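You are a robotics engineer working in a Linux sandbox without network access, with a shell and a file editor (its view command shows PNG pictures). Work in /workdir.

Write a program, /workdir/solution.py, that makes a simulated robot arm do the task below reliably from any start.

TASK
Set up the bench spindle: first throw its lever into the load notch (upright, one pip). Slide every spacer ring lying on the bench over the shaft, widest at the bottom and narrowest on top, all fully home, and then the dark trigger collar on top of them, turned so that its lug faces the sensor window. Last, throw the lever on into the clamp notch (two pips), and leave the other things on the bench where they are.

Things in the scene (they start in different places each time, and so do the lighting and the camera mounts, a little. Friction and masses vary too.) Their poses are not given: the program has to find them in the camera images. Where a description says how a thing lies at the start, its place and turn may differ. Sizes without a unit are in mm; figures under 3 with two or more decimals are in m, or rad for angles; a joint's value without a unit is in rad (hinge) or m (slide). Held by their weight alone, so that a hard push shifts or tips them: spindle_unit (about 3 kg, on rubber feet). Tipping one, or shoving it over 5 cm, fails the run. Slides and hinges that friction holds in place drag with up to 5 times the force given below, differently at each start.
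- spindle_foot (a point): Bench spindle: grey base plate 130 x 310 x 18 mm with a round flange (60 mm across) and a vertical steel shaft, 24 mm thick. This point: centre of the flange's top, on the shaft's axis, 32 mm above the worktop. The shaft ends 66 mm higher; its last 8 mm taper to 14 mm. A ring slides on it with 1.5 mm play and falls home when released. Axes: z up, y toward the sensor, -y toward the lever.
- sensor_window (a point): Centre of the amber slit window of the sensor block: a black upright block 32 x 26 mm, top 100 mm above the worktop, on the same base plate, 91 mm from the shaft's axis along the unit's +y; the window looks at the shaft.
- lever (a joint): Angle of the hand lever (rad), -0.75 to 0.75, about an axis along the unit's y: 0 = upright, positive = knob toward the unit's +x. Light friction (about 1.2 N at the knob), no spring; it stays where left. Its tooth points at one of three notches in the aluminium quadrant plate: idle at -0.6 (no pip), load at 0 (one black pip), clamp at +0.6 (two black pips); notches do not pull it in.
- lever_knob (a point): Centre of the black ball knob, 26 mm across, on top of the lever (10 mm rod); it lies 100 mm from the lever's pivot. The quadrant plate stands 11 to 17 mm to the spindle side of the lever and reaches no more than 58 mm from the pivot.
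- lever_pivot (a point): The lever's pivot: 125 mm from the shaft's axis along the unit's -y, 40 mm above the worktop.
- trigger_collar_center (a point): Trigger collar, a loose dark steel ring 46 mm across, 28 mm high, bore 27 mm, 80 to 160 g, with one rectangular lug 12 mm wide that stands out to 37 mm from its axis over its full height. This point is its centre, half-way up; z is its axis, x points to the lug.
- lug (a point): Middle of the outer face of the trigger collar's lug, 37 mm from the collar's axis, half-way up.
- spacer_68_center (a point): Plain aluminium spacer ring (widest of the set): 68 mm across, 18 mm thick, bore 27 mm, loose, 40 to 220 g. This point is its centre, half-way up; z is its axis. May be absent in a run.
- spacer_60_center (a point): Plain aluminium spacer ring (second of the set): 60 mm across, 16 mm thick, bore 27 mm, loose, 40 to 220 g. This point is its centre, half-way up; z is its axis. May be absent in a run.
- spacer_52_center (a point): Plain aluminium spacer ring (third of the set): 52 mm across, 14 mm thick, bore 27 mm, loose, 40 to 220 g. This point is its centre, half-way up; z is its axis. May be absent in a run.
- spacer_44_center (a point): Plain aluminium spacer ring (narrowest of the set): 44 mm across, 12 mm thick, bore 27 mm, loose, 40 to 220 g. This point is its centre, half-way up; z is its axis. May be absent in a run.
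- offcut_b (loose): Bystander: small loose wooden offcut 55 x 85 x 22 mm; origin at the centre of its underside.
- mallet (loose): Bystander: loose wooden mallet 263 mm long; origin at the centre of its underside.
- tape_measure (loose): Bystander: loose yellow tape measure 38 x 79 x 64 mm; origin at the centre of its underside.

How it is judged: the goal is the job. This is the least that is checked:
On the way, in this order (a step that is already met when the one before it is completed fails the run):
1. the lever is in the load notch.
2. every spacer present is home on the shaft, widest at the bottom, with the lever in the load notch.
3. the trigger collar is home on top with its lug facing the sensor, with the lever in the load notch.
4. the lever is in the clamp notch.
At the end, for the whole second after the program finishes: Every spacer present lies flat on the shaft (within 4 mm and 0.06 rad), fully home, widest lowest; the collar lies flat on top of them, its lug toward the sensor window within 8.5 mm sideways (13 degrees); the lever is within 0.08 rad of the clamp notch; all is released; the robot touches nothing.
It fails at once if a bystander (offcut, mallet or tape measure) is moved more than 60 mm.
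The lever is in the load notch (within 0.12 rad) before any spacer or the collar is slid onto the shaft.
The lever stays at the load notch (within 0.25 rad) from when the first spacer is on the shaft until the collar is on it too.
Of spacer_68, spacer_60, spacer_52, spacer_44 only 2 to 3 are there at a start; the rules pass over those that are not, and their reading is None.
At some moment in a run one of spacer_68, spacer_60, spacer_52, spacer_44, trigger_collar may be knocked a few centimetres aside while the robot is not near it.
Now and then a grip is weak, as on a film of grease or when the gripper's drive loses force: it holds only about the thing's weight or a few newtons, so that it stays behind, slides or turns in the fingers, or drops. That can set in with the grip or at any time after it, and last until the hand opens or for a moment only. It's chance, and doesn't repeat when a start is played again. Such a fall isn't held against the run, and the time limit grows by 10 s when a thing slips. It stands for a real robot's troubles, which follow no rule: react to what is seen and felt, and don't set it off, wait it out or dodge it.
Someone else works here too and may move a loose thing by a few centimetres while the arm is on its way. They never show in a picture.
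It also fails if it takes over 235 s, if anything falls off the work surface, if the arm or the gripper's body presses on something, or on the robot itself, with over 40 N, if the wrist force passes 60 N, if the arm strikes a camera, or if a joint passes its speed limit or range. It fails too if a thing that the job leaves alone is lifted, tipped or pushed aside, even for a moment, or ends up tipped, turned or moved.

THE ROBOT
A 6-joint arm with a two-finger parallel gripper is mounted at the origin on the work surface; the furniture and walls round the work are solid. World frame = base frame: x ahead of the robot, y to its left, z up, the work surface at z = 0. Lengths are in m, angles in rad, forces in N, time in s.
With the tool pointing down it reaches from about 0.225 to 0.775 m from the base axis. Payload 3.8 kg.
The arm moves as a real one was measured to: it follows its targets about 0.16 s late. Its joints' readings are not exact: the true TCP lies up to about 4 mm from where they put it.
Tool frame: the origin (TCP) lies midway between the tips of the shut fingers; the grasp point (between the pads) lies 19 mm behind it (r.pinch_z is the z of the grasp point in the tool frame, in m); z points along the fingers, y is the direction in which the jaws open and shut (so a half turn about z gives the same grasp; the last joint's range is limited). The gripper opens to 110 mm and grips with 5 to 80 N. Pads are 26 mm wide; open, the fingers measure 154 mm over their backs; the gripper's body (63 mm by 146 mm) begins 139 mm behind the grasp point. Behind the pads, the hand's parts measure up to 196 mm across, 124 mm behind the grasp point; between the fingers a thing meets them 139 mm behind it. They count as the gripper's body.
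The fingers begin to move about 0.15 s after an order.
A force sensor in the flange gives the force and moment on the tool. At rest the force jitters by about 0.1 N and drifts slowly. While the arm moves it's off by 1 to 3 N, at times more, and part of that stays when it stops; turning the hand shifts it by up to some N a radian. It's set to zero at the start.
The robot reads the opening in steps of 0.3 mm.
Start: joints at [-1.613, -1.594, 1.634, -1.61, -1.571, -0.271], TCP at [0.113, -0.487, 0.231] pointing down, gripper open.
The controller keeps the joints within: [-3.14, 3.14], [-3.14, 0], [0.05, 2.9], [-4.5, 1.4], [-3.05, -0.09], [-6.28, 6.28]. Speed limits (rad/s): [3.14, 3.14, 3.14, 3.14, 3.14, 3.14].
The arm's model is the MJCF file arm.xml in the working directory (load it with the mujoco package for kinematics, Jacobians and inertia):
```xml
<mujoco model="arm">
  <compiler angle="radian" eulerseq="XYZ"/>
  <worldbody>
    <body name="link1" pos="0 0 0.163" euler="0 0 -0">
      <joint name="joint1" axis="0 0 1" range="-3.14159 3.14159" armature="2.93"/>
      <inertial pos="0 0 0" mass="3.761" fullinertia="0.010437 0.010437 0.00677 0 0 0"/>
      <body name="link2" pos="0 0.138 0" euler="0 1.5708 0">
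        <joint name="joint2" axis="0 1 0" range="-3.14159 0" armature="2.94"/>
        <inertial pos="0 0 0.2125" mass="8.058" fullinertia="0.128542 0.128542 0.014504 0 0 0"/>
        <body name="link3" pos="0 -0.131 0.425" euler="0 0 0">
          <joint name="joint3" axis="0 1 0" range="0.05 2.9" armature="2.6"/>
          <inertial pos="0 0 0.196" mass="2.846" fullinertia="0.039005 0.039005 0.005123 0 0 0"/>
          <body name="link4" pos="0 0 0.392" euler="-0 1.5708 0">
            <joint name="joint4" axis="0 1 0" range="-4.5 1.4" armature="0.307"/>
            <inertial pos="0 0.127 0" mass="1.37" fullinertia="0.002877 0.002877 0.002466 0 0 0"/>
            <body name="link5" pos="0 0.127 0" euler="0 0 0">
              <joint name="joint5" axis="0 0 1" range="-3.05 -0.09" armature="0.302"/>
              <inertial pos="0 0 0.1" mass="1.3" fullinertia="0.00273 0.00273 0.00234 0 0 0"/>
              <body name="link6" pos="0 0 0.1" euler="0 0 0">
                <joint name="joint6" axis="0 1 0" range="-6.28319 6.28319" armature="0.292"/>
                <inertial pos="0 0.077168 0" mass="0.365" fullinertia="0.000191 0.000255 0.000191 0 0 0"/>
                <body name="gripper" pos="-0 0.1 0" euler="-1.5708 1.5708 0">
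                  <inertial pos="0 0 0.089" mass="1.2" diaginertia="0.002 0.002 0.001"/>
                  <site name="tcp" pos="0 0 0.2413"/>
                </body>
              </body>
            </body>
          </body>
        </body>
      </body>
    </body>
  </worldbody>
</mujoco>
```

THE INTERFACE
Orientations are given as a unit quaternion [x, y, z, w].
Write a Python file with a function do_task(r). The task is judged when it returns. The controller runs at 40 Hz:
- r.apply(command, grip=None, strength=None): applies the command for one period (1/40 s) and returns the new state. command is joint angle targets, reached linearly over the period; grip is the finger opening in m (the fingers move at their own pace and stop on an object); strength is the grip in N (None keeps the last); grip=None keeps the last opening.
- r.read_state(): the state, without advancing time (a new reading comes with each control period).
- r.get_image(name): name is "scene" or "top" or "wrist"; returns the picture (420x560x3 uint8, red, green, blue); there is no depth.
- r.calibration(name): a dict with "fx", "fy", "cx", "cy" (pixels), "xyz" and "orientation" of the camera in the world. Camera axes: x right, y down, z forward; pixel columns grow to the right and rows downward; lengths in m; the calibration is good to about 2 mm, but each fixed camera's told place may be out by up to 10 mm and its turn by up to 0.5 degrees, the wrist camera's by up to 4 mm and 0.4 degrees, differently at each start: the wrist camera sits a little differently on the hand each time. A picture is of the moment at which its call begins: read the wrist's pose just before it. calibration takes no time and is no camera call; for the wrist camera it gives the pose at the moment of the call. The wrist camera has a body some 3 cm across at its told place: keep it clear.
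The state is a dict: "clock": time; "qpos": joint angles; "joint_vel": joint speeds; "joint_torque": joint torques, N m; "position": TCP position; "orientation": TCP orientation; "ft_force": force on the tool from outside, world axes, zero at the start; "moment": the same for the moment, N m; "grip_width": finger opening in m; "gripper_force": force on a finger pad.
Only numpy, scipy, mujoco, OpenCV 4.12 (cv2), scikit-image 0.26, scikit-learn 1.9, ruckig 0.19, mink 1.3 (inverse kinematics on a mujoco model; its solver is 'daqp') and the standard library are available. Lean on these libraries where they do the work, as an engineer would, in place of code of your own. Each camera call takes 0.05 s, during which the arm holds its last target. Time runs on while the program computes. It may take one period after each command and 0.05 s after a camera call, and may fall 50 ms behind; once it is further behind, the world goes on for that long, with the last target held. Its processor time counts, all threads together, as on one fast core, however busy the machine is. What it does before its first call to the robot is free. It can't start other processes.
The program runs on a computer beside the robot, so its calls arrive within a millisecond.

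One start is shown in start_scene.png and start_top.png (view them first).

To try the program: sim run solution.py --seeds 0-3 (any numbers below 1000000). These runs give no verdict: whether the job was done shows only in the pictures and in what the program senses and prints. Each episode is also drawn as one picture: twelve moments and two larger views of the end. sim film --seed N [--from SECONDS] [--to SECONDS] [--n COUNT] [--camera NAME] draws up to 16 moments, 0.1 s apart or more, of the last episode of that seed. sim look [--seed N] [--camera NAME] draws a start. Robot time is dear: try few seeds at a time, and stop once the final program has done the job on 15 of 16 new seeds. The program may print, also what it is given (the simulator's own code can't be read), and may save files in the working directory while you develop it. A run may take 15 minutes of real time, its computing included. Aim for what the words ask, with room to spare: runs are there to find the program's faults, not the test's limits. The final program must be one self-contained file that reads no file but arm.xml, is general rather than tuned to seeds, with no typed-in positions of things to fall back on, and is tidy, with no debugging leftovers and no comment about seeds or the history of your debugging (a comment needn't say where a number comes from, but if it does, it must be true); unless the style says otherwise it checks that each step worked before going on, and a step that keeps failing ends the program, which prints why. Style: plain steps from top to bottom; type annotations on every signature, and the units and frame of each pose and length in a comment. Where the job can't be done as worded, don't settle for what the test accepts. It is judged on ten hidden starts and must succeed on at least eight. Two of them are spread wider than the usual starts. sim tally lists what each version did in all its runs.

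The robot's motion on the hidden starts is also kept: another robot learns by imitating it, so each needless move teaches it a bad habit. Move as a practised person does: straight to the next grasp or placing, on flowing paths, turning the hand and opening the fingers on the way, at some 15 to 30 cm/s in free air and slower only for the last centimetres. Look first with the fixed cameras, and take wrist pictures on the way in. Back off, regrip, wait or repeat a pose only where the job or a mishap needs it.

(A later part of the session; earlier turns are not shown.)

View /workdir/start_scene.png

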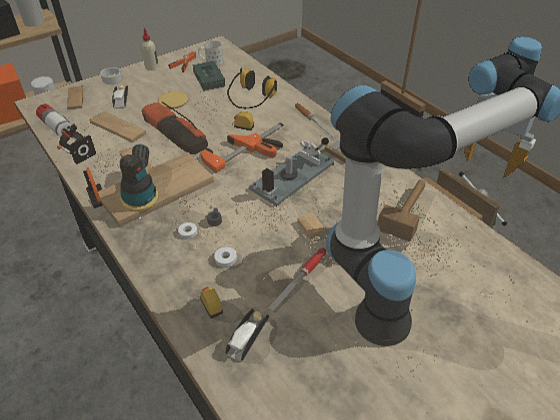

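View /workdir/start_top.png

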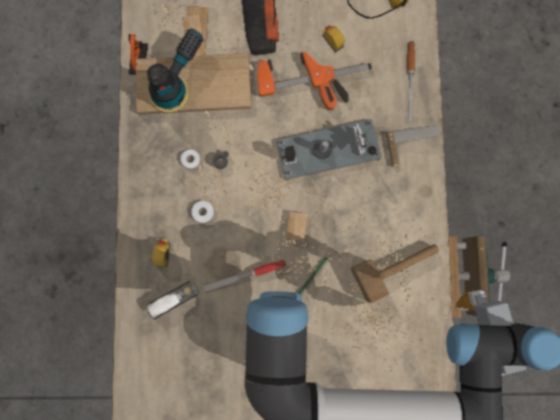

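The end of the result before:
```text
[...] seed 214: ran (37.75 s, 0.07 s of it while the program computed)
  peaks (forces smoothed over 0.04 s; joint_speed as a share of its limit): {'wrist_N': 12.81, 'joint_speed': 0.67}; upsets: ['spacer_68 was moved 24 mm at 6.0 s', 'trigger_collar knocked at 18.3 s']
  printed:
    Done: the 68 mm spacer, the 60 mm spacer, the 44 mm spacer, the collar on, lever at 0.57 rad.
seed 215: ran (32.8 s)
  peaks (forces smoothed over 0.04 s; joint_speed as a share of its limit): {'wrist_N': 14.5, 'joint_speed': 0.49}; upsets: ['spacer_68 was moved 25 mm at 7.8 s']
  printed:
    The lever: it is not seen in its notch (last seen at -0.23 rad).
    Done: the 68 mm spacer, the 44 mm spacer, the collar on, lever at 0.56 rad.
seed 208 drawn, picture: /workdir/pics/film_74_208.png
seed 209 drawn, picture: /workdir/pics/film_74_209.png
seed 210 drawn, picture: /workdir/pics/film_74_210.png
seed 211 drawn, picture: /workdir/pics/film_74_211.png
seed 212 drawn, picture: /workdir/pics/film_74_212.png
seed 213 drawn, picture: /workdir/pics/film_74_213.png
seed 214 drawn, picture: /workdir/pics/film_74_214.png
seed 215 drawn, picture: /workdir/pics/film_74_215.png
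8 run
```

```bash
cd /workdir; cat > dev/lev.py <<'E'
def mount(arm,bench,ring): arm.run(); raise StepFailed('lever test only')
E
cat solution.py dev/tail.py dev/lev.py > dev/rec.py; sim run dev/rec.py --seeds 200,205,206,215 | tee dev/o.txt; a=""; for k in $(grep -o 'run_[0-9]*' dev/o.txt); do echo $k; cat data/$k.txt; python3 dev/log.py ${k#run_} 2.5 4.6 3; a="$a ${k#run_}:3z,4z,5z"; done; python3 dev/show.py $a
```

View /workdir/pics/t.png

```text
seed 200: ran (8.22 s)
  peaks (forces smoothed over 0.04 s; joint_speed as a share of its limit): {'wrist_N': 15.19, 'joint_speed': 0.25}
  printed:
    4.5 The lever: it is not seen in its notch (last seen at -0.20 rad).
    6.9 Stopped: lever test only.
    data/run_17236
seed 205: ran (8.07 s)
  peaks (forces smoothed over 0.04 s; joint_speed as a share of its limit): {'wrist_N': 23.58, 'joint_speed': 0.3}
  printed:
    3.3 The lever: the hand ran into something.
    6.8 Stopped: lever test only.
    data/run_41530
seed 206: ran (8.02 s)
  peaks (forces smoothed over 0.04 s; joint_speed as a share of its limit): {'wrist_N': 6.61, 'joint_speed': 0.24}; upsets: ['spindle_unit was moved 22 mm at 2.9 s']
  printed:
    4.2 The lever: it is not seen in its notch (last seen at 0.06 rad).
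    6.7 Stopped: lever test only.
    data/run_67313
seed 215: ran (8.02 s)
  peaks (forces smoothed over 0.04 s; joint_speed as a share of its limit): {'wrist_N': 14.5, 'joint_speed': 0.19}
  printed:
    4.2 The lever: it is not seen in its notch (last seen at -0.23 rad).
    6.7 Stopped: lever test only.
    data/run_92105
seed 200 drawn, picture: /workdir/pics/film_78_200.png
seed 205 drawn, picture: /workdir/pics/film_78_205.png
seed 206 drawn, picture: /workdir/pics/film_78_206.png
seed 215 drawn, picture: /workdir/pics/film_78_215.png
4 run
run_17236
0.00 p0 wrist_mount_error [ 0.6 -1.5 -1.5]
0.00 p1 find_lever -0.632
2.08 p2 fit_unit None
2.45 p3 fit_unit [ 677.3 -128.6 -187. ]
2.45 p3 find_lever -0.657
4.45 p4 fit_unit [ 688.5 -129.6 -129. ]
4.45 p4 find_lever -0.197
4.45 The lever: it is not seen in its notch (last seen at -0.20 rad).
4.72 p5 fit_unit [ 688.6 -129.6 -129.1]
4.72 p5 find_lever -0.197
5.05 p6 fit_unit [ 688.3 -129.5 -127.1]
5.05 p6 find_lever -0.197
6.67 p7 fit_unit [ 688.4 -130.1 -128.3]
6.67 p7 find_lever -0.012
6.92 Stopped: lever test only.
2.55 [ 586.5 -250.   156.1] [-0.3 -0.2 -0.8] 50.0 0.0
2.62 [ 588.4 -249.   155.7] [-0.5 -0.3 -0.1] 50.0 0.0
2.70 [ 589.6 -248.1  154.8] [-1.  -0.6  0.3] 50.0 0.0
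2.77 [ 590.9 -246.2  151.5] [-0.5 -1.2  1.3] 50.0 0.0
2.85 [ 592.3 -243.7  145.1] [ 0.3 -0.3  0.8] 50.0 0.0
2.92 [ 593.4 -241.8  136. ] [-0.2 -0.7  0.2] 50.0 0.0
3.00 [ 593.8 -240.8  126.1] [ 0.3 -0.4 -0.1] 50.0 0.0
3.08 [ 593.9 -240.3  117.4] [-0.6 -0.  -1.2] 50.0 0.0
3.15 [ 594.6 -240.3  112.1] [-1.5  0.5 -1.1] 50.0 0.0
3.23 [ 597.3 -240.6  110. ] [-1.8 -0.2 -0.6] 50.0 0.0
3.30 [ 602.7 -241.7  110.4] [-1.1  0.2 -1.2] 50.0 0.0
3.38 [ 609.3 -243.   111.9] [-12.9   3.1   5.7] 50.0 6.4
3.45 [ 616.5 -244.8  114.1] [-12.5   0.2   7.3] 50.0 6.0
3.52 [ 624.9 -246.6  116.4] [-11.5  -0.    5.5] 50.0 5.5
3.60 [ 633.3 -248.2  118.8] [-12.1   0.1   7.7] 50.0 5.9
3.67 [ 641.9 -249.8  121.4] [-10.8   1.2   7.5] 50.0 5.3
3.75 [ 650.4 -251.1  123.7] [-9.3  1.8  5.8] 50.0 4.6
3.83 [ 657.8 -252.4  125.7] [-7.3  2.6  6.3] 50.0 4.0
3.90 [ 662.8 -253.2  127. ] [-7.2  1.5  4.7] 50.0 3.7
3.98 [ 665.4 -253.6  127.7] [-7.1  2.   4.9] 50.0 3.6
4.05 [ 666.2 -253.8  127.9] [-7.2  2.2  4.6] 50.0 3.5
4.12 [ 665.7 -253.7  128. ] [-1.5  0.2  1.5] 50.0 1.0
4.20 [ 663.3 -253.2  128.1] [-0.1 -0.1 -0.4] 50.0 0.0
4.28 [ 659.6 -252.5  129.3] [-0.8 -0.1 -0.8] 50.0 0.0
4.35 [ 656.7 -251.9  133.3] [-0.3  0.6 -1.8] 50.0 0.0
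4.42 [ 655.1 -251.6  140.5] [-0.8  0.  -1.5] 50.0 0.0
4.55 [ 654.5 -251.6  156.5] [-0.3  0.2 -0.2] 50.0 0.0
run_41530
0.00 p0 wrist_mount_error [ 2.7 -2.5  0.6]
0.00 p1 find_lever -0.722
1.95 p2 fit_unit [ 548.4  -23.2 -191. ]
1.95 p2 find_lever None
2.33 p3 fit_unit [ 547.7  -24.6 -187.4]
2.33 p3 find_lever -0.69
3.30 The lever: the hand ran into something.
4.05 p4 fit_unit [ 551.7  -24.8 -164.8]
4.05 p4 find_lever -0.625
4.55 p5 fit_unit [ 551.7  -24.8 -165.4]
4.55 p5 find_lever -0.622
6.53 p6 fit_unit [ 552.1  -24.8 -164. ]
6.53 p6 find_lever -0.022
6.78 Stopped: lever test only.
2.55 [ 459.5 -134.2  149.9] [-0.2 -0.6  0.8] 50.0 0.0
2.62 [ 460.5 -134.5  148.5] [-0.  -0.7  2. ] 50.0 0.0
2.70 [ 461.4 -135.1  144. ] [-1.1 -0.7  1. ] 50.0 0.0
2.77 [ 461.8 -135.5  136.4] [-0.1 -1.   1.3] 50.0 0.0
2.85 [ 461.9 -135.5  126.9] [ 0.3 -1.4  0.5] 50.0 0.0
2.92 [ 461.9 -135.6  117.9] [-0.7 -1.6  0.1] 50.0 0.0
3.00 [ 462.2 -135.5  111.4] [-1.2 -1.  -0.5] 50.0 0.0
3.08 [ 464.1 -135.9  108.5] [-1.1 -0.3 -0.1] 50.0 0.0
3.15 [ 468.5 -136.7  108.2] [-1.4 -0.2  0.2] 50.0 0.0
3.23 [ 475.  -138.   109.6] [-4.2  0.1 -0.9] 50.0 2.2
3.30 [ 480.9 -139.4  111.2] [-23.7   3.3  15. ] 50.3 11.2
3.38 [ 487.4 -141.1  113.4] [-6.3 -2.6  5.7] 50.3 4.4
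3.45 [ 485.6 -140.4  112.7] [-0.5 -0.6  0.3] 50.0 0.0
3.52 [ 482.9 -139.7  113.3] [-0.8 -1.3 -0.1] 50.0 0.0
3.60 [ 481.6 -139.4  117. ] [-0.6 -0.3 -1.2] 50.0 0.0
3.67 [ 481.1 -139.3  124.4] [-0.4 -0.7  0. ] 50.0 0.0
3.75 [ 481.1 -139.4  135.1] [-0.6 -0.6  0.1] 50.0 0.0
3.83 [ 481.1 -139.5  147.1] [-0.8 -0.3  1.1] 50.0 0.0
3.90 [ 481.2 -139.6  158.3] [-0.4 -1.9  0.2] 50.0 0.0
3.98 [ 481.2 -139.6  166.6] [-1.  -1.6  0.6] 50.0 0.0
4.05 [ 481.2 -139.5  171.4] [ 0.2 -1.   0.4] 50.0 0.0
4.17 [ 480.9 -139.4  174.1] [-0.4 -0.9  0.3] 50.0 0.0
4.25 [ 480.4 -139.3  173.9] [-0.7 -0.8  0.3] 50.0 0.0
4.33 [ 479.5 -139.2  172. ] [-0.6 -0.5  1.1] 50.0 0.0
4.40 [ 478.4 -139.1  168.6] [ 0.1 -1.2  1.1] 50.0 0.0
4.47 [ 477.2 -139.   164.5] [-0.2 -0.2  0.1] 50.0 0.0
4.55 [ 475.8 -138.8  160.7] [-1.2 -0.7  0. ] 50.0 0.0
run_67313
0.00 p0 wrist_mount_error [ 1.2 -0.4 -2.1]
0.00 p1 find_lever -0.52
1.98 p2 fit_unit None
2.35 p3 fit_unit [ 626.2 -123.   -99.2]
2.35 p3 find_lever -0.522
4.25 p4 fit_unit [ 617.6 -103.1  -97.7]
4.25 p4 find_lever 0.06
4.25 The lever: it is not seen in its notch (last seen at 0.06 rad).
4.53 p5 fit_unit [ 617.5 -102.6  -97.3]
4.53 p5 find_lever 0.063
4.95 p6 fit_unit [ 617.6 -102.6  -97.4]
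4.95 p6 find_lever 0.06
6.47 p7 fit_unit [ 618.  -102.6  -97.8]
6.47 p7 find_lever 0.005
6.72 Stopped: lever test only.
2.55 [ 557.7 -243.4  161.7] [-0.   0.9  0.7] 50.0 0.0
2.62 [ 559.4 -243.   160.4] [-0.6  0.2  1.7] 50.0 0.0
2.70 [ 561.5 -242.8  156.4] [-0.2  0.1  2.4] 50.0 0.0
2.77 [ 563.1 -242.7  149.3] [ 0.5 -0.1  1.5] 50.0 0.0
2.85 [ 563.8 -242.7  139.9] [1.  0.7 0.8] 50.0 0.0
2.92 [ 564.  -242.5  130.3] [ 0.4 -0.3  0.1] 50.0 0.0
3.00 [ 564.2 -242.5  122.7] [-0.2 -0.3 -0.3] 50.0 0.0
3.08 [ 565.5 -242.5  118.5] [-0.5  0.2 -0.6] 50.0 0.0
3.15 [ 569.1 -242.9  117.1] [-2.3  0.4  0.5] 50.0 0.9
3.23 [ 574.9 -243.9  117.7] [-6.1 -2.2  2.8] 50.0 2.7
3.30 [ 582.6 -245.   119.1] [-4.7 -2.7  2.8] 50.0 2.8
3.38 [ 591.  -245.9  120.8] [-3.7 -2.3  3.2] 50.0 2.8
3.45 [ 599.7 -246.6  122.5] [-3.6 -1.9  1.9] 50.0 2.0
3.52 [ 608.3 -247.5  124.3] [-2.8 -2.   2.1] 50.0 2.0
3.60 [ 616.1 -248.5  125.9] [-2.7 -3.3 -0. ] 50.0 2.3
3.67 [ 621.8 -249.   126.8] [-2.8 -3.2 -1.1] 50.0 2.2
3.75 [ 624.9 -249.2  127.3] [-2.2 -3.1 -1.6] 50.0 2.1
3.83 [ 626.2 -249.3  127.5] [-2.6 -2.7 -1.8] 50.0 2.0
3.90 [ 626.1 -249.3  127.7] [-1.8 -2.4 -0.8] 50.0 1.5
3.98 [ 624.2 -248.8  127.8] [ 0.2  0.6 -0.2] 50.0 0.1
4.05 [ 620.8 -248.1  128.7] [ 0.8  0.6 -0.1] 50.0 0.0
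4.12 [ 617.4 -247.7  131.7] [ 0.1  0.1 -0.9] 50.0 0.0
4.20 [ 615.3 -247.5  137.7] [ 0.8  0.2 -0.7] 50.0 0.0
4.33 [ 614.2 -247.5  153.4] [0.2 0.1 1.5] 50.0 0.0
4.40 [ 614.2 -247.6  162. ] [ 0.1 -0.2 -0.1] 50.0 0.0
4.47 [ 614.1 -247.6  168.4] [-0.3  0.   0.4] 50.0 0.0
run_92105
0.00 p0 wrist_mount_error [-0.  -0.5 -1.8]
0.00 p1 find_lever -0.61
1.90 p2 fit_unit [ 576.5 -131.8  215.3]
1.90 p2 find_lever -0.62
2.27 p3 fit_unit [ 574.8 -133.2  215.9]
2.27 p3 find_lever -0.615
4.22 p4 fit_unit [ 587.5 -128.6  278.7]
4.22 p4 find_lever -0.232
4.22 The lever: it is not seen in its notch (last seen at -0.23 rad).
4.50 p5 fit_unit [ 587.5 -128.6  278.5]
4.50 p5 find_lever -0.232
4.83 p6 fit_unit [ 587.5 -128.1  279.5]
4.83 p6 find_lever -0.235
6.47 p7 fit_unit [ 587.7 -128.5  278.6]
6.47 p7 find_lever -0.012
6.72 Stopped: lever test only.
2.55 [ 545.6 -267.1  155.1] [-0.2 -0.3  0.5] 50.0 0.0
2.62 [ 545.6 -267.6  151.2] [-0.7  0.1  0.8] 50.0 0.0
2.70 [ 545.5 -267.8  144.2] [-0.1  0.7 -0.3] 50.0 0.0
2.77 [ 545.5 -267.8  134.9] [ 0.2 -0.2 -0.8] 50.0 0.0
2.85 [ 545.3 -267.7  125.3] [ 0.7 -0.4 -0.7] 50.0 0.0
2.92 [ 545.4 -267.5  117.8] [-0.1  0.5 -1.3] 50.0 0.0
3.00 [ 546.6 -267.3  113.5] [-1.4  0.1 -0.5] 50.0 0.0
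3.08 [ 550.1 -266.5  112.3] [-0.9  0.  -0.3] 50.0 0.0
3.15 [ 556.1 -265.3  113.1] [-0.7 -0.6  0.8] 50.0 0.0
3.23 [ 562.5 -264.2  114.7] [-15.3  -2.1   9.2] 50.0 7.2
3.30 [ 570.5 -263.   116.9] [-10.1  -4.5   5.2] 50.0 5.5
3.38 [ 579.  -261.2  119.1] [-10.8  -4.4   6.5] 50.0 5.6
3.45 [ 587.4 -259.4  121.4] [-11.8  -4.1   8.6] 50.0 5.9
3.52 [ 595.8 -257.5  123.6] [-10.7  -3.3   7.4] 50.0 5.4
3.60 [ 603.6 -255.6  125.6] [-9.5 -1.6  7.2] 50.0 4.8
3.67 [ 609.2 -254.2  127.1] [-7.9 -1.1  6. ] 50.0 4.3
3.75 [ 612.3 -253.4  127.7] [-7.7 -1.   6.1] 50.0 4.1
3.83 [ 613.4 -253.1  128.1] [-7.2 -1.1  5.8] 50.0 4.0
3.90 [ 613.  -253.2  128.2] [-2.5 -0.7  2.6] 50.0 1.6
3.98 [ 610.8 -253.4  128.2] [ 0.9 -0.5 -0.7] 50.0 0.0
4.05 [ 607.2 -254.   129.4] [ 0.   0.2 -1.3] 50.0 0.0
4.12 [ 604.2 -254.7  133.3] [ 0.1  0.1 -1.1] 50.0 0.0
4.20 [ 602.7 -255.   140.4] [-0.2  0.3 -1.8] 50.0 0.0
4.33 [ 602.1 -255.4  156.6] [ 0.9 -0.1 -0.2] 50.0 0.0
4.40 [ 601.9 -255.4  164.4] [-0.3  0.1  0.9] 50.0 0.0
4.47 [ 601.8 -255.5  170. ] [-0.4  0.   0.7] 50.0 0.0
```

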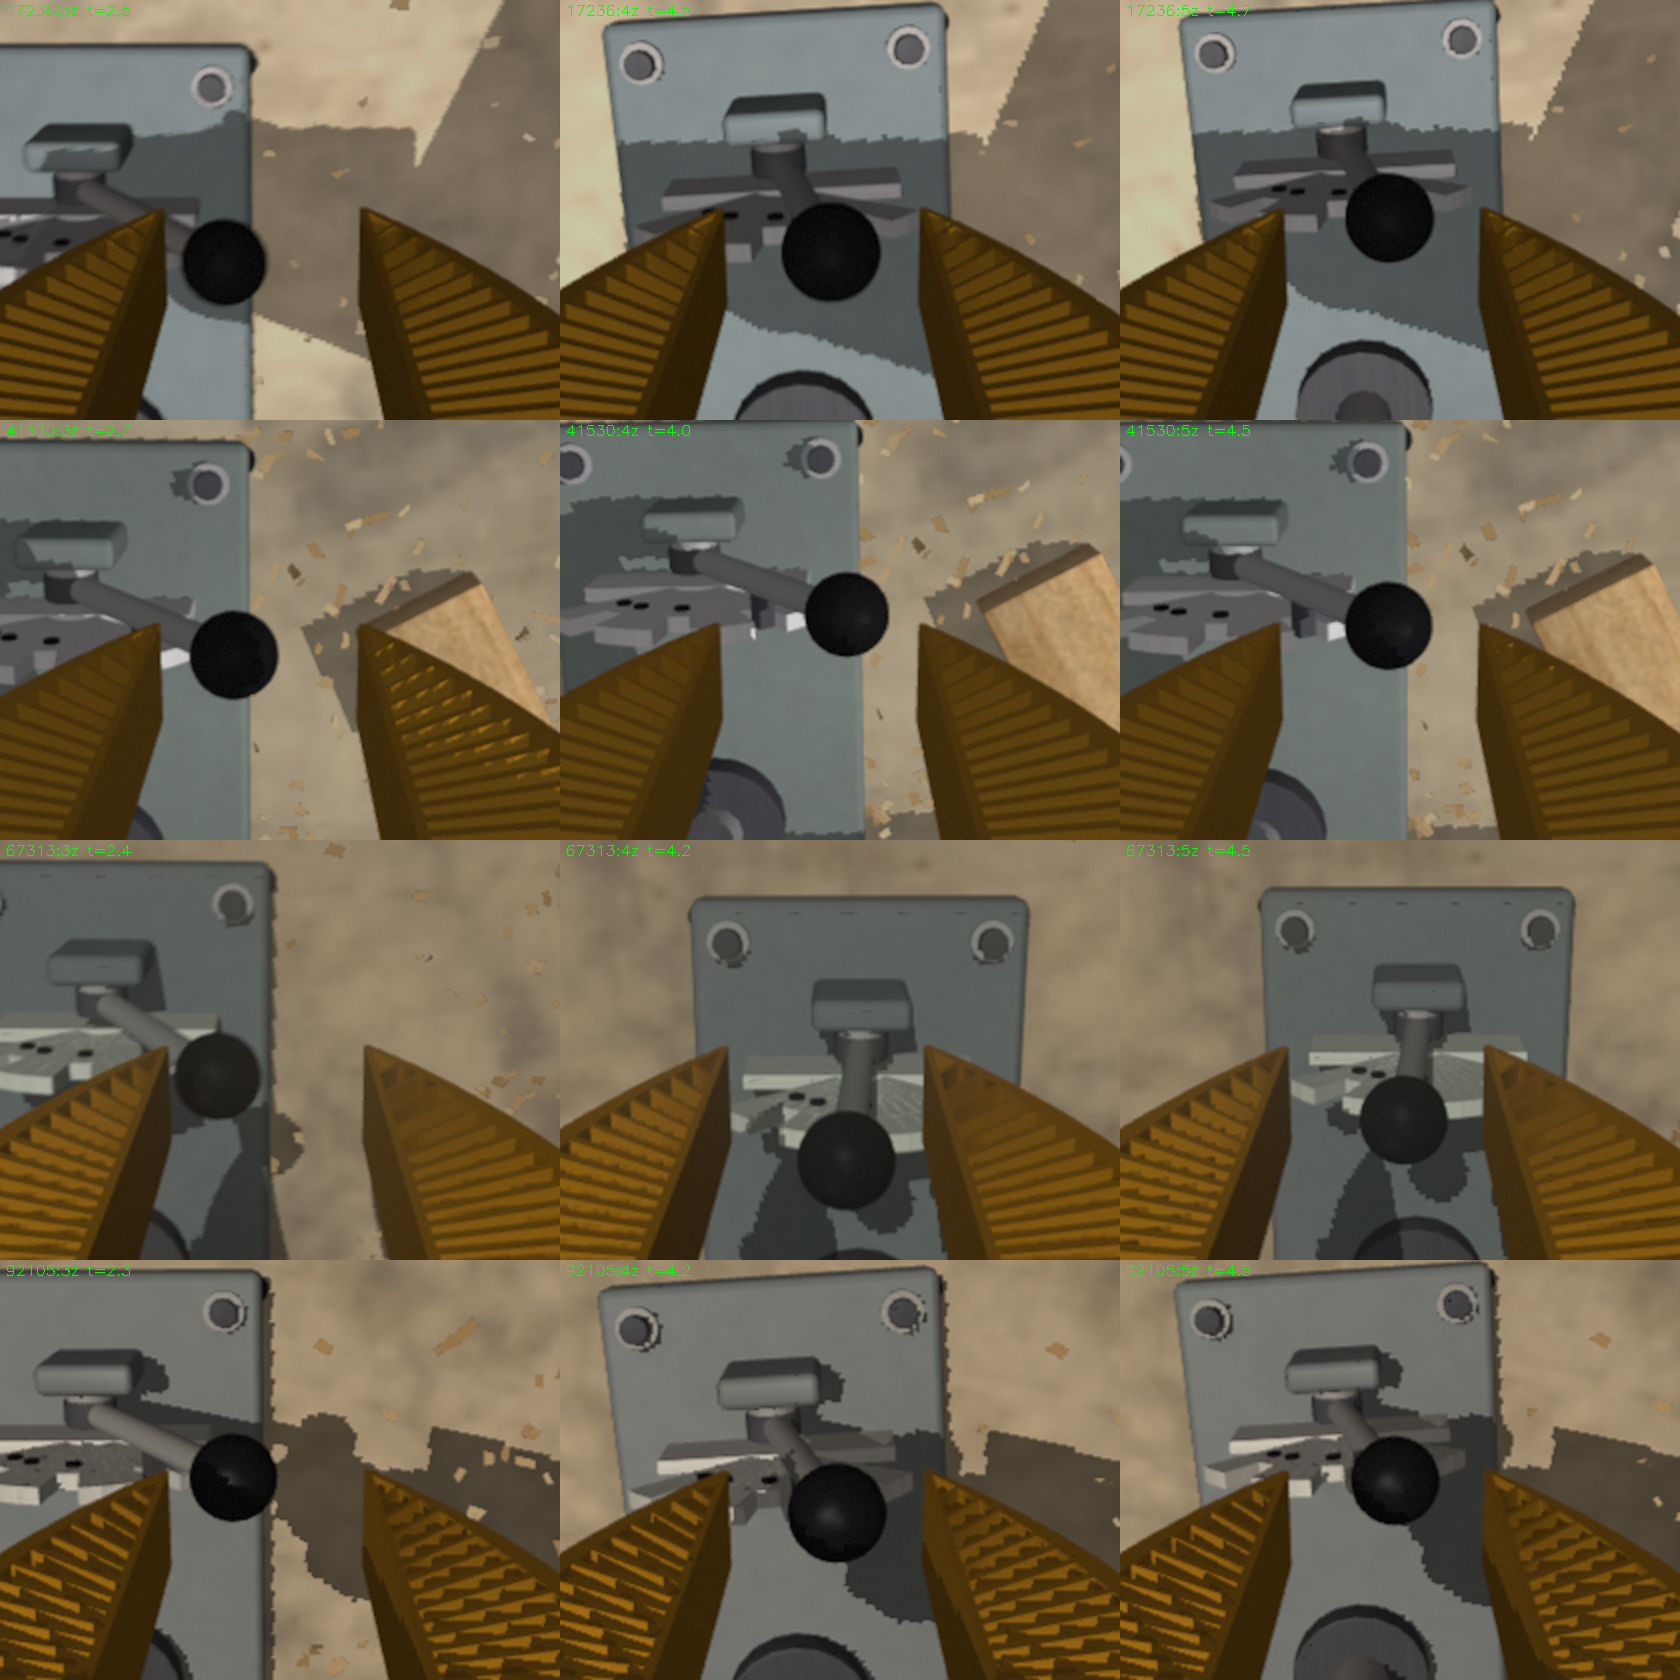

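```bash
cd /workdir; PYTHONPATH=dev python3 - <<'E'
from ed import *
between("    def lean_to(","    def wait(",'''    def pace(self, length: float, speed: float) -> Iterator[float]:
        """Run the periods of a move of this length (m), yielding first the share of it then due."""
        move = Stroke(np.array([length, 0, 0, 0]), speed)
        while move.age < move.profile.duration:
            move.age += PERIOD
            yield 1 - move.remainder(0.0)[0] / length
            self.tick()

    def lean_to(self, angle: float) -> None:
        """Lean the hand about tool x to this angle (rad), while any strokes go on."""
        start = self.lean
        for share in self.pace(abs(angle - start) * TURN_RADIUS, APPROACH_SPEED):
            self.lean = start + share * (angle - start)

''')
rep("Callable, NamedTuple","Callable, Iterator, NamedTuple")
between("def throw_lever","def choose_grasp",'''def above_knob(arm: Arm, bench: Bench, angle: float) -> Array:
    """Hand pose clear above the knob at this lever angle (rad), the jaws along the unit's x."""
    tcp = knob_centre(bench.unit, angle) + [0, 0, KNOB_HOVER]
    return np.array([*tcp, arm.nearest_yaw(bench.sensor_yaw, np.pi)])


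def sweep_knob(arm: Arm, bench: Bench, notch: float) -> None:
    """Come down astride the knob and push it along its arc to the notch (rad) with one pad."""
    way = np.sign(notch - bench.lever)
    knob_x, notch_x = LEVER_LENGTH * np.sin([bench.lever, notch])  # m, unit frame

    def pushing_at(x: float) -> Array:
        """Hand pose at which the pad would touch a knob centred at this x (m, unit frame)."""
        angle = np.arcsin(way * max(way * x, way * knob_x - 0.003) / LEVER_LENGTH)
        # Uphill the pad climbs faster than the knob, so that its friction helps the lever
        # along. A level push would bind the lever and shove the unit.
        depth = 0.007 + 0.018 * min(way * angle, 0.0) ** 2  # m below the knob's centre
        tcp = LEVER_PIVOT + [x + way * KNOB_GAP, 0, LEVER_LENGTH * np.cos(angle) - depth]
        return np.array([*to_world(bench.unit, tcp), arm.goal[3]])

    start, end = knob_x - way * JAW_GAP, notch_x + way * PAD_GIVE
    arm.aim(pushing_at(start), APPROACH_SPEED)
    arm.run(until_left=0.004)
    for share in arm.pace(abs(end - start), LEVER_SPEED):
        arm.goal = pushing_at(start + share * (end - start))
    arm.aim(arm.goal - [*(way * KNOB_GAP * rotation(bench.unit)[:, 0]), 0])
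    arm.run(until_left=KNOB_GAP - 0.001)  # off the knob first, or rising drags it along


def throw_lever(arm: Arm, bench: Bench, notch: float) -> None:
    """Throw the lever to a notch (rad), and see that it is there."""
    for _ in range(TRIES):
        try:
            arm.opening = 2 * (KNOB_RADIUS + KNOB_GAP)
            arm.aim(above_knob(arm, bench, bench.lever))
            for left in (0.06, 0.0005):
                arm.run(until_left=left)
                seen = bench.update_lever(arm.look())
                arm.aim(above_knob(arm, bench, bench.lever))
            if not seen:
                raise Mishap("its knob is not to be seen")
            arm.run(until_left=0.012)
            sweep_knob(arm, bench, notch)
            arm.aim(above_knob(arm, bench, notch))
            arm.run(until_left=0.012)
            if bench.update_lever(arm.look()) and abs(bench.lever - notch) < 0.05:
                return
            raise Mishap(f"it is not seen in its notch (last seen at {bench.lever:.2f} rad)")
        except Mishap as mishap:
            print(f"The lever: {mishap}.")
            arm.rise(LEVER_PIVOT[2] + LEVER_LENGTH + KNOB_HOVER)
    raise StepFailed(f"the lever does not go to {notch} rad")


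''')
rep("TRAVEL_SPEED, APPROACH_SPEED, THREADING_SPEED = 0.28, 0.16, 0.07","TRAVEL_SPEED, APPROACH_SPEED, LEVER_SPEED, THREADING_SPEED = 0.28, 0.16, 0.10, 0.07")
rep("GRIP_FORCE = ","KNOB_GAP, KNOB_HOVER = 0.012, 0.035  # m: from the knob to each jaw, from its centre up to the TCP\nGRIP_FORCE = ")
save()
E
cat > dev/lev.py <<'E'
def mount(arm,bench,ring): pass
def check_lug(arm,bench): arm.run()
E
cat solution.py dev/tail.py dev/lev.py > dev/rec.py; sim run dev/rec.py --seeds 200,205,210,215 | tee dev/o.txt | grep -v drawn; for k in $(grep -o 'run_[0-9]*' dev/o.txt); do echo $k; grep -E "p[3467] " data/$k.txt; done;  python3 dev/log.py 41530 2.8 7 4
```

```text
seed 200: ran (8.42 s)
  peaks (forces smoothed over 0.04 s; joint_speed as a share of its limit): {'wrist_N': 6.93, 'joint_speed': 0.25}
  printed:
    7.1 Done: the 68 mm spacer, the 52 mm spacer, the 44 mm spacer, the collar on, lever at 0.59 rad.
    data/run_17236
seed 205: ran (8.35 s)
  peaks (forces smoothed over 0.04 s; joint_speed as a share of its limit): {'wrist_N': 9.88, 'joint_speed': 0.3}
  printed:
    7.0 Done: the 68 mm spacer, the 52 mm spacer, the collar on, lever at 0.58 rad.
    data/run_41530
seed 210: ran (8.77 s)
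  peaks (forces smoothed over 0.04 s; joint_speed as a share of its limit): {'wrist_N': 6.15, 'joint_speed': 0.21}
  printed:
    7.5 Done: the 68 mm spacer, the 60 mm spacer, the 44 mm spacer, the collar on, lever at 0.58 rad.
    data/run_04625
seed 215: ran (8.2 s)
  peaks (forces smoothed over 0.04 s; joint_speed as a share of its limit): {'wrist_N': 8.77, 'joint_speed': 0.19}
  printed:
    6.9 Done: the 68 mm spacer, the 44 mm spacer, the collar on, lever at 0.58 rad.
    data/run_92105
4 run
run_17236
2.45 p3 fit_unit [ 677.3 -128.6 -187. ]
2.45 p3 find_lever -0.657
4.50 p4 fit_unit [ 675.9 -129.9 -184.5]
4.50 p4 find_lever -0.007
4.92 p6 fit_unit [ 675.9 -129.9 -184.2]
4.92 p6 find_lever -0.007
6.90 p7 fit_unit [ 675.9 -130.4 -185.5]
6.90 p7 find_lever 0.588
run_41530
2.33 p3 fit_unit [ 547.7  -24.6 -187.4]
2.33 p3 find_lever -0.69
4.40 p4 fit_unit [ 547.4  -24.5 -185.2]
4.40 p4 find_lever -0.017
4.80 p6 fit_unit [ 547.2  -24.5 -185.4]
4.80 p6 find_lever -0.017
6.83 p7 fit_unit [ 547.7  -24.6 -185.5]
6.83 p7 find_lever 0.578
run_04625
2.58 p3 fit_unit [644.9 -27.7  75.1]
2.58 p3 find_lever -0.695
4.85 p4 fit_unit [644.  -28.8  78.6]
4.85 p4 find_lever -0.01
5.25 p6 fit_unit [644.2 -28.8  77.5]
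5.25 p6 find_lever -0.007
7.25 p7 fit_unit [644.4 -29.7  77.2]
7.25 p7 find_lever 0.583
run_92105
2.27 p3 fit_unit [ 574.8 -133.2  215.9]
2.27 p3 find_lever -0.615
4.28 p4 fit_unit [ 575.2 -133.2  216.4]
4.28 p4 find_lever -0.022
4.67 p6 fit_unit [ 575.1 -133.2  216.6]
4.67 p6 find_lever -0.02
6.67 p7 fit_unit [ 575.6 -134.1  215.9]
6.67 p7 find_lever 0.578
2.83 [ 463.6 -135.9  129.4] [ 0.2 -0.6  0.2] 50.0 0.0
2.92 [ 464.6 -136.1  115.5] [-0.6 -1.7  0.3] 50.0 0.0
3.02 [ 465.3 -136.2  105.1] [-1.2 -0.4 -0.7] 50.0 0.0
3.12 [ 467.  -136.5  100.3] [-1.4 -1.   0.2] 50.0 0.0
3.23 [ 472.1 -137.4  102. ] [-2.1 -0.4 -1.3] 50.0 0.0
3.33 [ 479.7 -138.9  108.4] [-6.5  1.6 -3. ] 50.0 3.1
3.42 [ 489.  -140.7  115.8] [-7.6  0.6  0.2] 50.0 3.6
3.52 [ 498.7 -142.5  122.1] [-8.1  0.6  0.8] 50.0 3.5
3.62 [ 508.5 -144.4  126.8] [-8.1  1.5  2.5] 50.0 3.7
3.73 [ 518.4 -146.3  130.2] [-8.6  2.   4.5] 50.0 3.9
3.83 [ 527.6 -148.1  132.2] [-8.   1.8  8. ] 50.0 3.9
3.92 [ 533.7 -149.2  132.8] [-7.2  0.8  6.3] 50.0 3.5
4.03 [ 536.  -149.6  133. ] [-7.1  0.1  6.6] 50.0 3.4
4.12 [ 535.6 -149.7  133.1] [-3.  -1.1  2.5] 50.0 1.0
4.22 [ 532.3 -148.9  134.4] [-0.8 -0.5 -1. ] 50.0 0.0
4.33 [ 528.2 -148.1  140.2] [-0.8 -0.4 -0.5] 50.0 0.0
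4.47 [ 525.6 -147.7  157.2] [-0.5  0.   0.2] 50.0 0.0
4.58 [ 525.  -147.6  166.8] [-1.3 -0.7  0.7] 50.0 0.0
4.72 [ 524.6 -147.5  173.5] [ 0.1 -0.6  0.1] 50.0 0.0
4.88 [ 523.5 -147.3  174.7] [-0.2 -0.8  0.3] 50.0 0.0
4.97 [ 522.9 -147.2  174.9] [-0.3 -0.6  0.6] 50.0 0.0
5.08 [ 522.8 -147.2  173.6] [-0.1 -0.7  0.9] 50.0 0.0
5.17 [ 523.4 -147.2  167.7] [-0.4 -0.9  1.8] 50.0 0.0
5.28 [ 524.4 -147.5  157.2] [-0.1 -0.7  0.9] 50.0 0.0
5.38 [ 525.3 -147.6  145.5] [ 0.3 -0.6 -0. ] 50.0 0.0
5.47 [ 526.  -147.7  137.5] [-0.3 -1.2 -0.1] 50.0 0.0
5.58 [ 528.5 -148.1  134.2] [-1.1 -1.   0.2] 50.0 0.0
5.67 [ 534.8 -149.4  133.4] [-0.6 -0.9  0.3] 50.0 0.0
5.78 [ 542.9 -151.   132.7] [-7.6  0.   7.1] 50.0 3.3
5.88 [ 552.4 -152.8  131.4] [-6.6  0.5  5.8] 50.0 3.0
5.97 [ 562.2 -154.6  129.1] [-6.4  0.3  5.9] 50.0 2.8
6.08 [ 572.  -156.5  125.7] [-5.5 -0.7  5.8] 50.0 2.6
6.17 [ 581.4 -158.3  121.3] [-5.2 -0.5  4.3] 50.0 2.4
6.28 [ 588.2 -159.5  117.3] [-4.4  0.1  4. ] 50.0 2.3
6.38 [ 591.2 -160.   115.4] [-4.9 -0.1  4.8] 50.0 2.2
6.47 [ 591.4 -160.1  114.8] [-2.8 -1.   3.2] 50.0 1.4
6.58 [ 588.7 -159.5  114.9] [-0.4 -0.9 -0.3] 50.0 0.0
6.67 [ 584.4 -158.6  118.2] [-0.9  0.  -0.9] 50.0 0.0
6.78 [ 581.8 -158.1  126.7] [-0.5 -1.1 -1.8] 50.0 0.0
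6.92 [ 580.6 -158.   144.6] [-1.  -1.4 -0.1] 50.0 0.0
```

```bash
cd /workdir; sed -i 's/notch_x + way \* PAD_GIVE$/notch_x + way * (PAD_GIVE + 0.001)  # the arm lags a little/' solution.py; awk 'length>100' solution.py; md5sum solution.py; sim run solution.py --seeds 300-307; sim run solution.py --seeds 308-315; python3 - <<'E'
import glob,cv2,numpy as np
o=[]
for s in range(300,316):
    im=cv2.imread(glob.glob(f'pics/film_*_{s}.png')[0])[675:];a=cv2.resize(im[70:310,720:1060],None,fx=1.4,fy=1.4,interpolation=cv2.INTER_CUBIC)
    a[-120:,-160:]=cv2.resize(im[90:360,120:480],(160,120),interpolation=cv2.INTER_AREA);cv2.putText(a,str(s),(5,15),0,.5,(0,255,0));o.append(a)
cv2.imwrite('pics/s.png',np.vstack([np.hstack(o[i:i+4]) for i in range(0,16,4)]))
E
```

View /workdir/pics/s.png

```text
ad8175e6d87071fcdd772a4c70e77cc0  solution.py
seed 300: ran (33.8 s)
  peaks (forces smoothed over 0.04 s; joint_speed as a share of its limit): {'wrist_N': 6.59, 'joint_speed': 0.66}; upsets: ['spacer_68 was moved 15 mm at 5.7 s']
  printed:
    Done: the 68 mm spacer, the 52 mm spacer, the 44 mm spacer, the collar on, lever at 0.61 rad.
seed 301: ran (38.2 s, 0.05 s of it while the program computed)
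  peaks (forces smoothed over 0.04 s; joint_speed as a share of its limit): {'wrist_N': 5.98, 'joint_speed': 0.72}; upsets: ['spindle_unit was moved 23 mm at 1.8 s']
  printed:
    Done: the 60 mm spacer, the 52 mm spacer, the 44 mm spacer, the collar on, lever at 0.61 rad.
seed 302: ran (28.87 s, 0.09 s of it while the program computed)
  peaks (forces smoothed over 0.04 s; joint_speed as a share of its limit): {'wrist_N': 5.1, 'joint_speed': 0.61}; upsets: ['spindle_unit was moved 35 mm at 2.2 s']
  printed:
    The lever: its knob is not to be seen.
    Done: the 60 mm spacer, the 52 mm spacer, the collar on, lever at 0.61 rad.
seed 303: ran (37.29 s, 0.07 s of it while the program computed)
  peaks (forces smoothed over 0.04 s; joint_speed as a share of its limit): {'wrist_N': 7.26, 'joint_speed': 0.46}
  printed:
    Done: the 68 mm spacer, the 52 mm spacer, the 44 mm spacer, the collar on, lever at 0.60 rad.
seed 304: ran (30.0 s)
  peaks (forces smoothed over 0.04 s; joint_speed as a share of its limit): {'wrist_N': 7.5, 'joint_speed': 0.68}
  printed:
    Done: the 68 mm spacer, the 60 mm spacer, the collar on, lever at 0.61 rad.
seed 305: ran (35.69 s, 0.09 s of it while the program computed)
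  peaks (forces smoothed over 0.04 s; joint_speed as a share of its limit): {'wrist_N': 9.09, 'joint_speed': 0.23}; upsets: ['spacer_68 was moved 32 mm at 5.9 s', 'spacer_60 knocked at 20.0 s']
  printed:
    Done: the 68 mm spacer, the 60 mm spacer, the 44 mm spacer, the collar on, lever at 0.61 rad.
seed 306: ran (32.57 s, 0.05 s of it while the program computed)
  peaks (forces smoothed over 0.04 s; joint_speed as a share of its limit): {'wrist_N': 7.89, 'joint_speed': 0.55}; upsets: ['spindle_unit was moved 31 mm at 1.9 s']
  printed:
    The collar: it slipped out of the fingers.
    Done: the 52 mm spacer, the 44 mm spacer, the collar on, lever at 0.61 rad.
seed 307: ran (30.95 s)
  peaks (forces smoothed over 0.04 s; joint_speed as a share of its limit): {'wrist_N': 7.43, 'joint_speed': 0.61}
  printed:
    The 68 mm spacer: it slipped out of the fingers.
    Done: the 68 mm spacer, the 60 mm spacer, the collar on, lever at 0.61 rad.
seed 300 drawn, picture: /workdir/pics/film_90_300.png
seed 301 drawn, picture: /workdir/pics/film_90_301.png
seed 302 drawn, picture: /workdir/pics/film_90_302.png
seed 303 drawn, picture: /workdir/pics/film_90_303.png
seed 304 drawn, picture: /workdir/pics/film_90_304.png
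seed 305 drawn, picture: /workdir/pics/film_90_305.png
seed 306 drawn, picture: /workdir/pics/film_90_306.png
seed 307 drawn, picture: /workdir/pics/film_90_307.png
8 run
seed 308: ran (32.5 s)
  peaks (forces smoothed over 0.04 s; joint_speed as a share of its limit): {'wrist_N': 7.84, 'joint_speed': 0.73}; upsets: ['spacer_68 was moved 21 mm at 5.7 s']
  printed:
    Done: the 68 mm spacer, the 60 mm spacer, the 44 mm spacer, the collar on, lever at 0.61 rad.
seed 309: ran (36.53 s)
  peaks (forces smoothed over 0.04 s; joint_speed as a share of its limit): {'wrist_N': 7.66, 'joint_speed': 0.24}; upsets: ['spacer_68 knocked at 33.1 s']
  printed:
    Done: the 68 mm spacer, the 52 mm spacer, the 44 mm spacer, the collar on, lever at 0.60 rad.
seed 310: ran (29.52 s, 0.05 s of it while the program computed)
  peaks (forces smoothed over 0.04 s; joint_speed as a share of its limit): {'wrist_N': 7.97, 'joint_speed': 0.72}
  printed:
    Done: the 68 mm spacer, the 44 mm spacer, the collar on, lever at 0.60 rad.
seed 311: ran (34.7 s)
  peaks (forces smoothed over 0.04 s; joint_speed as a share of its limit): {'wrist_N': 8.94, 'joint_speed': 0.25}
  printed:
    Done: the 68 mm spacer, the 52 mm spacer, the 44 mm spacer, the collar on, lever at 0.60 rad.
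seed 312: ran (30.02 s)
  peaks (forces smoothed over 0.04 s; joint_speed as a share of its limit): {'wrist_N': 8.04, 'joint_speed': 0.48}; upsets: ['spacer_68 was moved 31 mm at 6.0 s', 'spacer_68 knocked at 19.9 s']
  printed:
    Done: the 68 mm spacer, the 52 mm spacer, the collar on, lever at 0.60 rad.
seed 313: ran (29.47 s, 0.05 s of it while the program computed)
  peaks (forces smoothed over 0.04 s; joint_speed as a share of its limit): {'wrist_N': 6.28, 'joint_speed': 0.26}; upsets: ['spacer_68 was moved 16 mm at 5.2 s']
  printed:
    Done: the 68 mm spacer, the 60 mm spacer, the collar on, lever at 0.61 rad.
seed 314: ran (29.05 s)
  peaks (forces smoothed over 0.04 s; joint_speed as a share of its limit): {'wrist_N': 5.48, 'joint_speed': 0.54}; upsets: ['spacer_68 was moved 18 mm at 5.2 s']
  printed:
    Done: the 68 mm spacer, the 60 mm spacer, the collar on, lever at 0.61 rad.
seed 315: ran (27.35 s)
  peaks (forces smoothed over 0.04 s; joint_speed as a share of its limit): {'wrist_N': 4.15, 'joint_speed': 0.31}
  printed:
    Done: the 60 mm spacer, the 52 mm spacer, the collar on, lever at 0.60 rad.
seed 308 drawn, picture: /workdir/pics/film_98_308.png
seed 309 drawn, picture: /workdir/pics/film_98_309.png
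seed 310 drawn, picture: /workdir/pics/film_98_310.png
seed 311 drawn, picture: /workdir/pics/film_98_311.png
seed 312 drawn, picture: /workdir/pics/film_98_312.png
seed 313 drawn, picture: /workdir/pics/film_98_313.png
seed 314 drawn, picture: /workdir/pics/film_98_314.png
seed 315 drawn, picture: /workdir/pics/film_98_315.png
8 run
```

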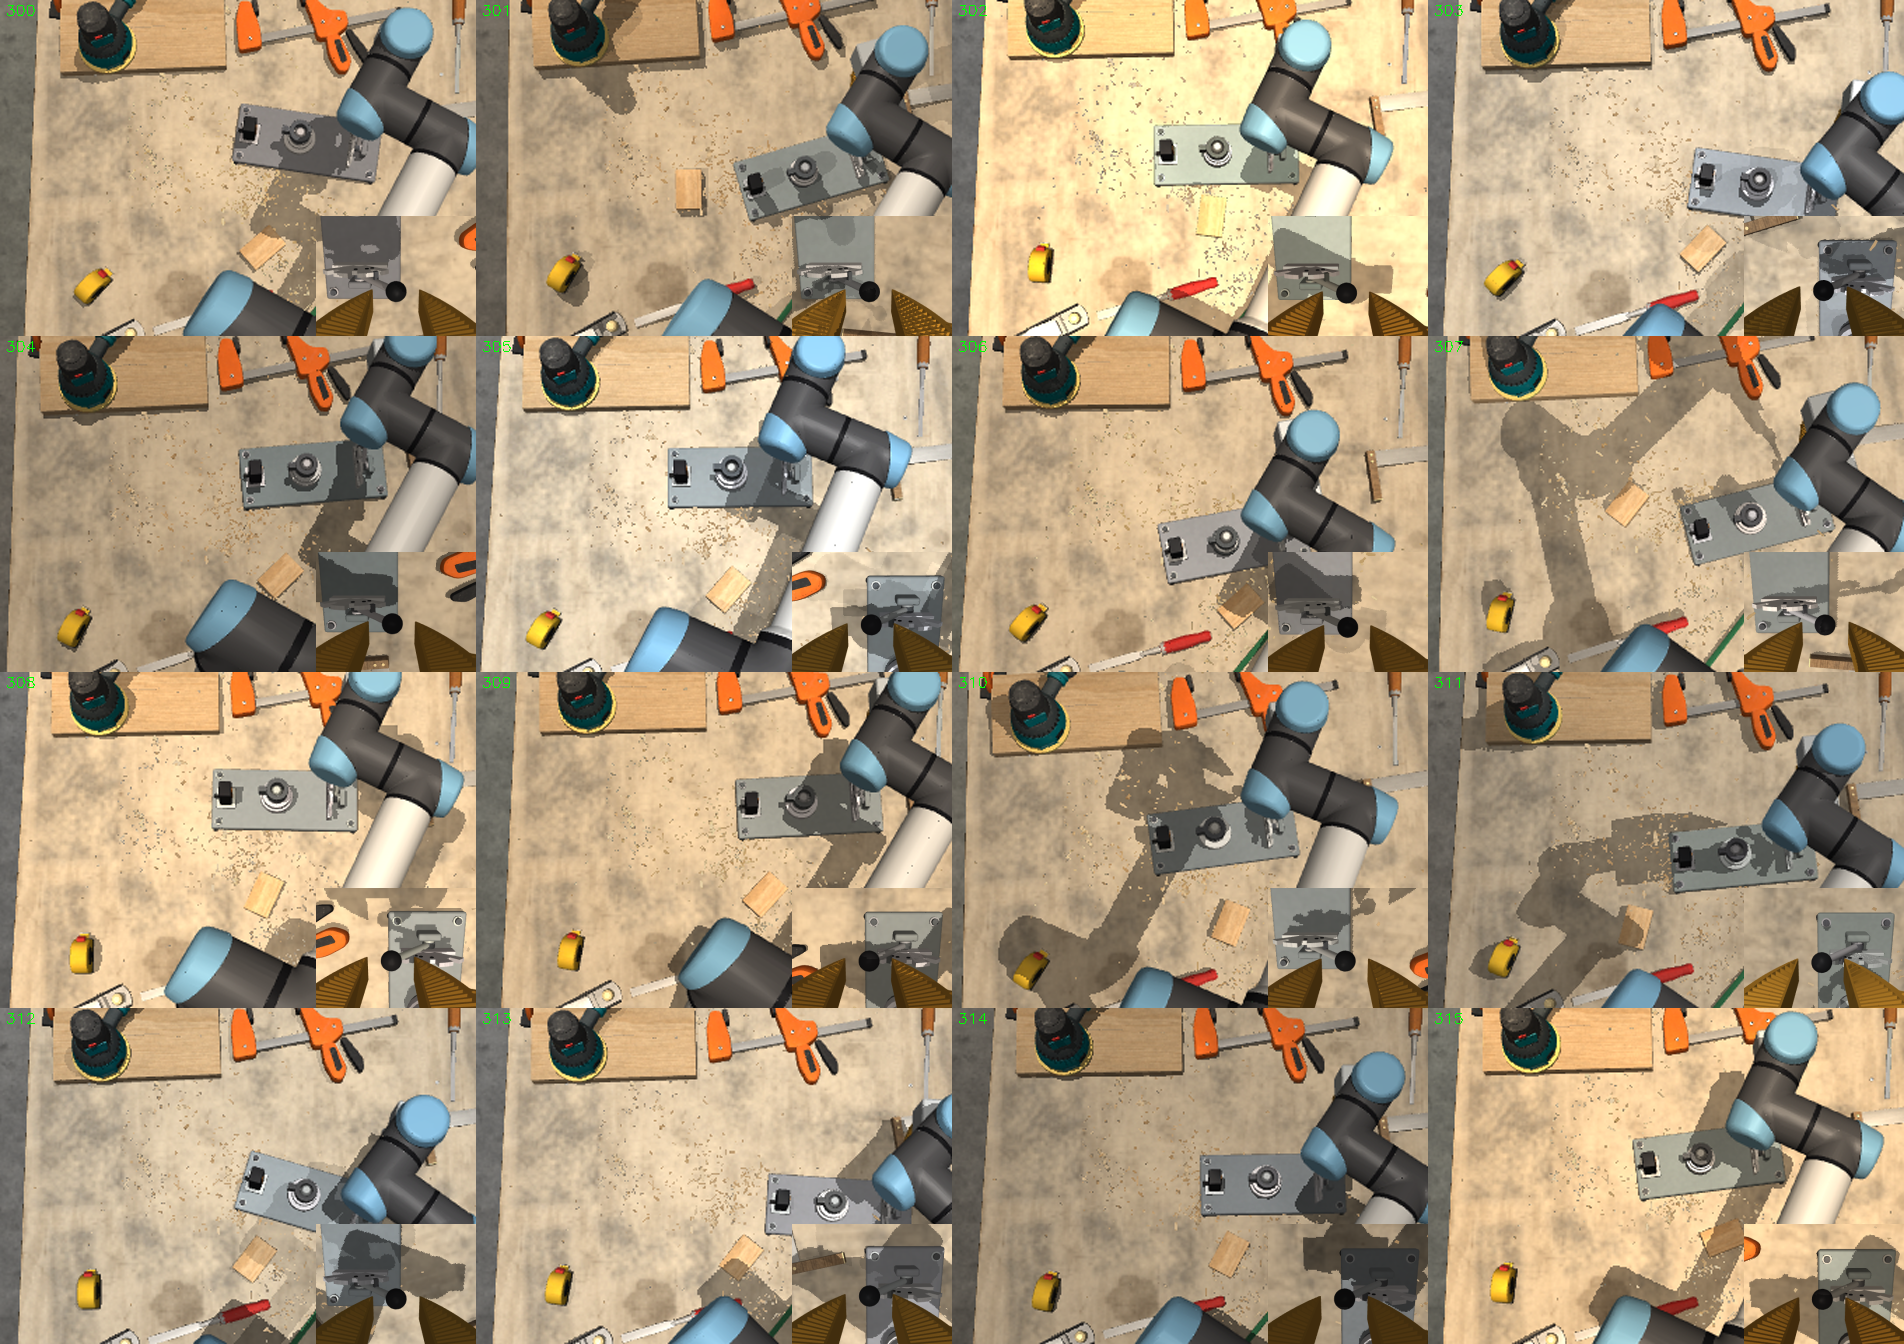

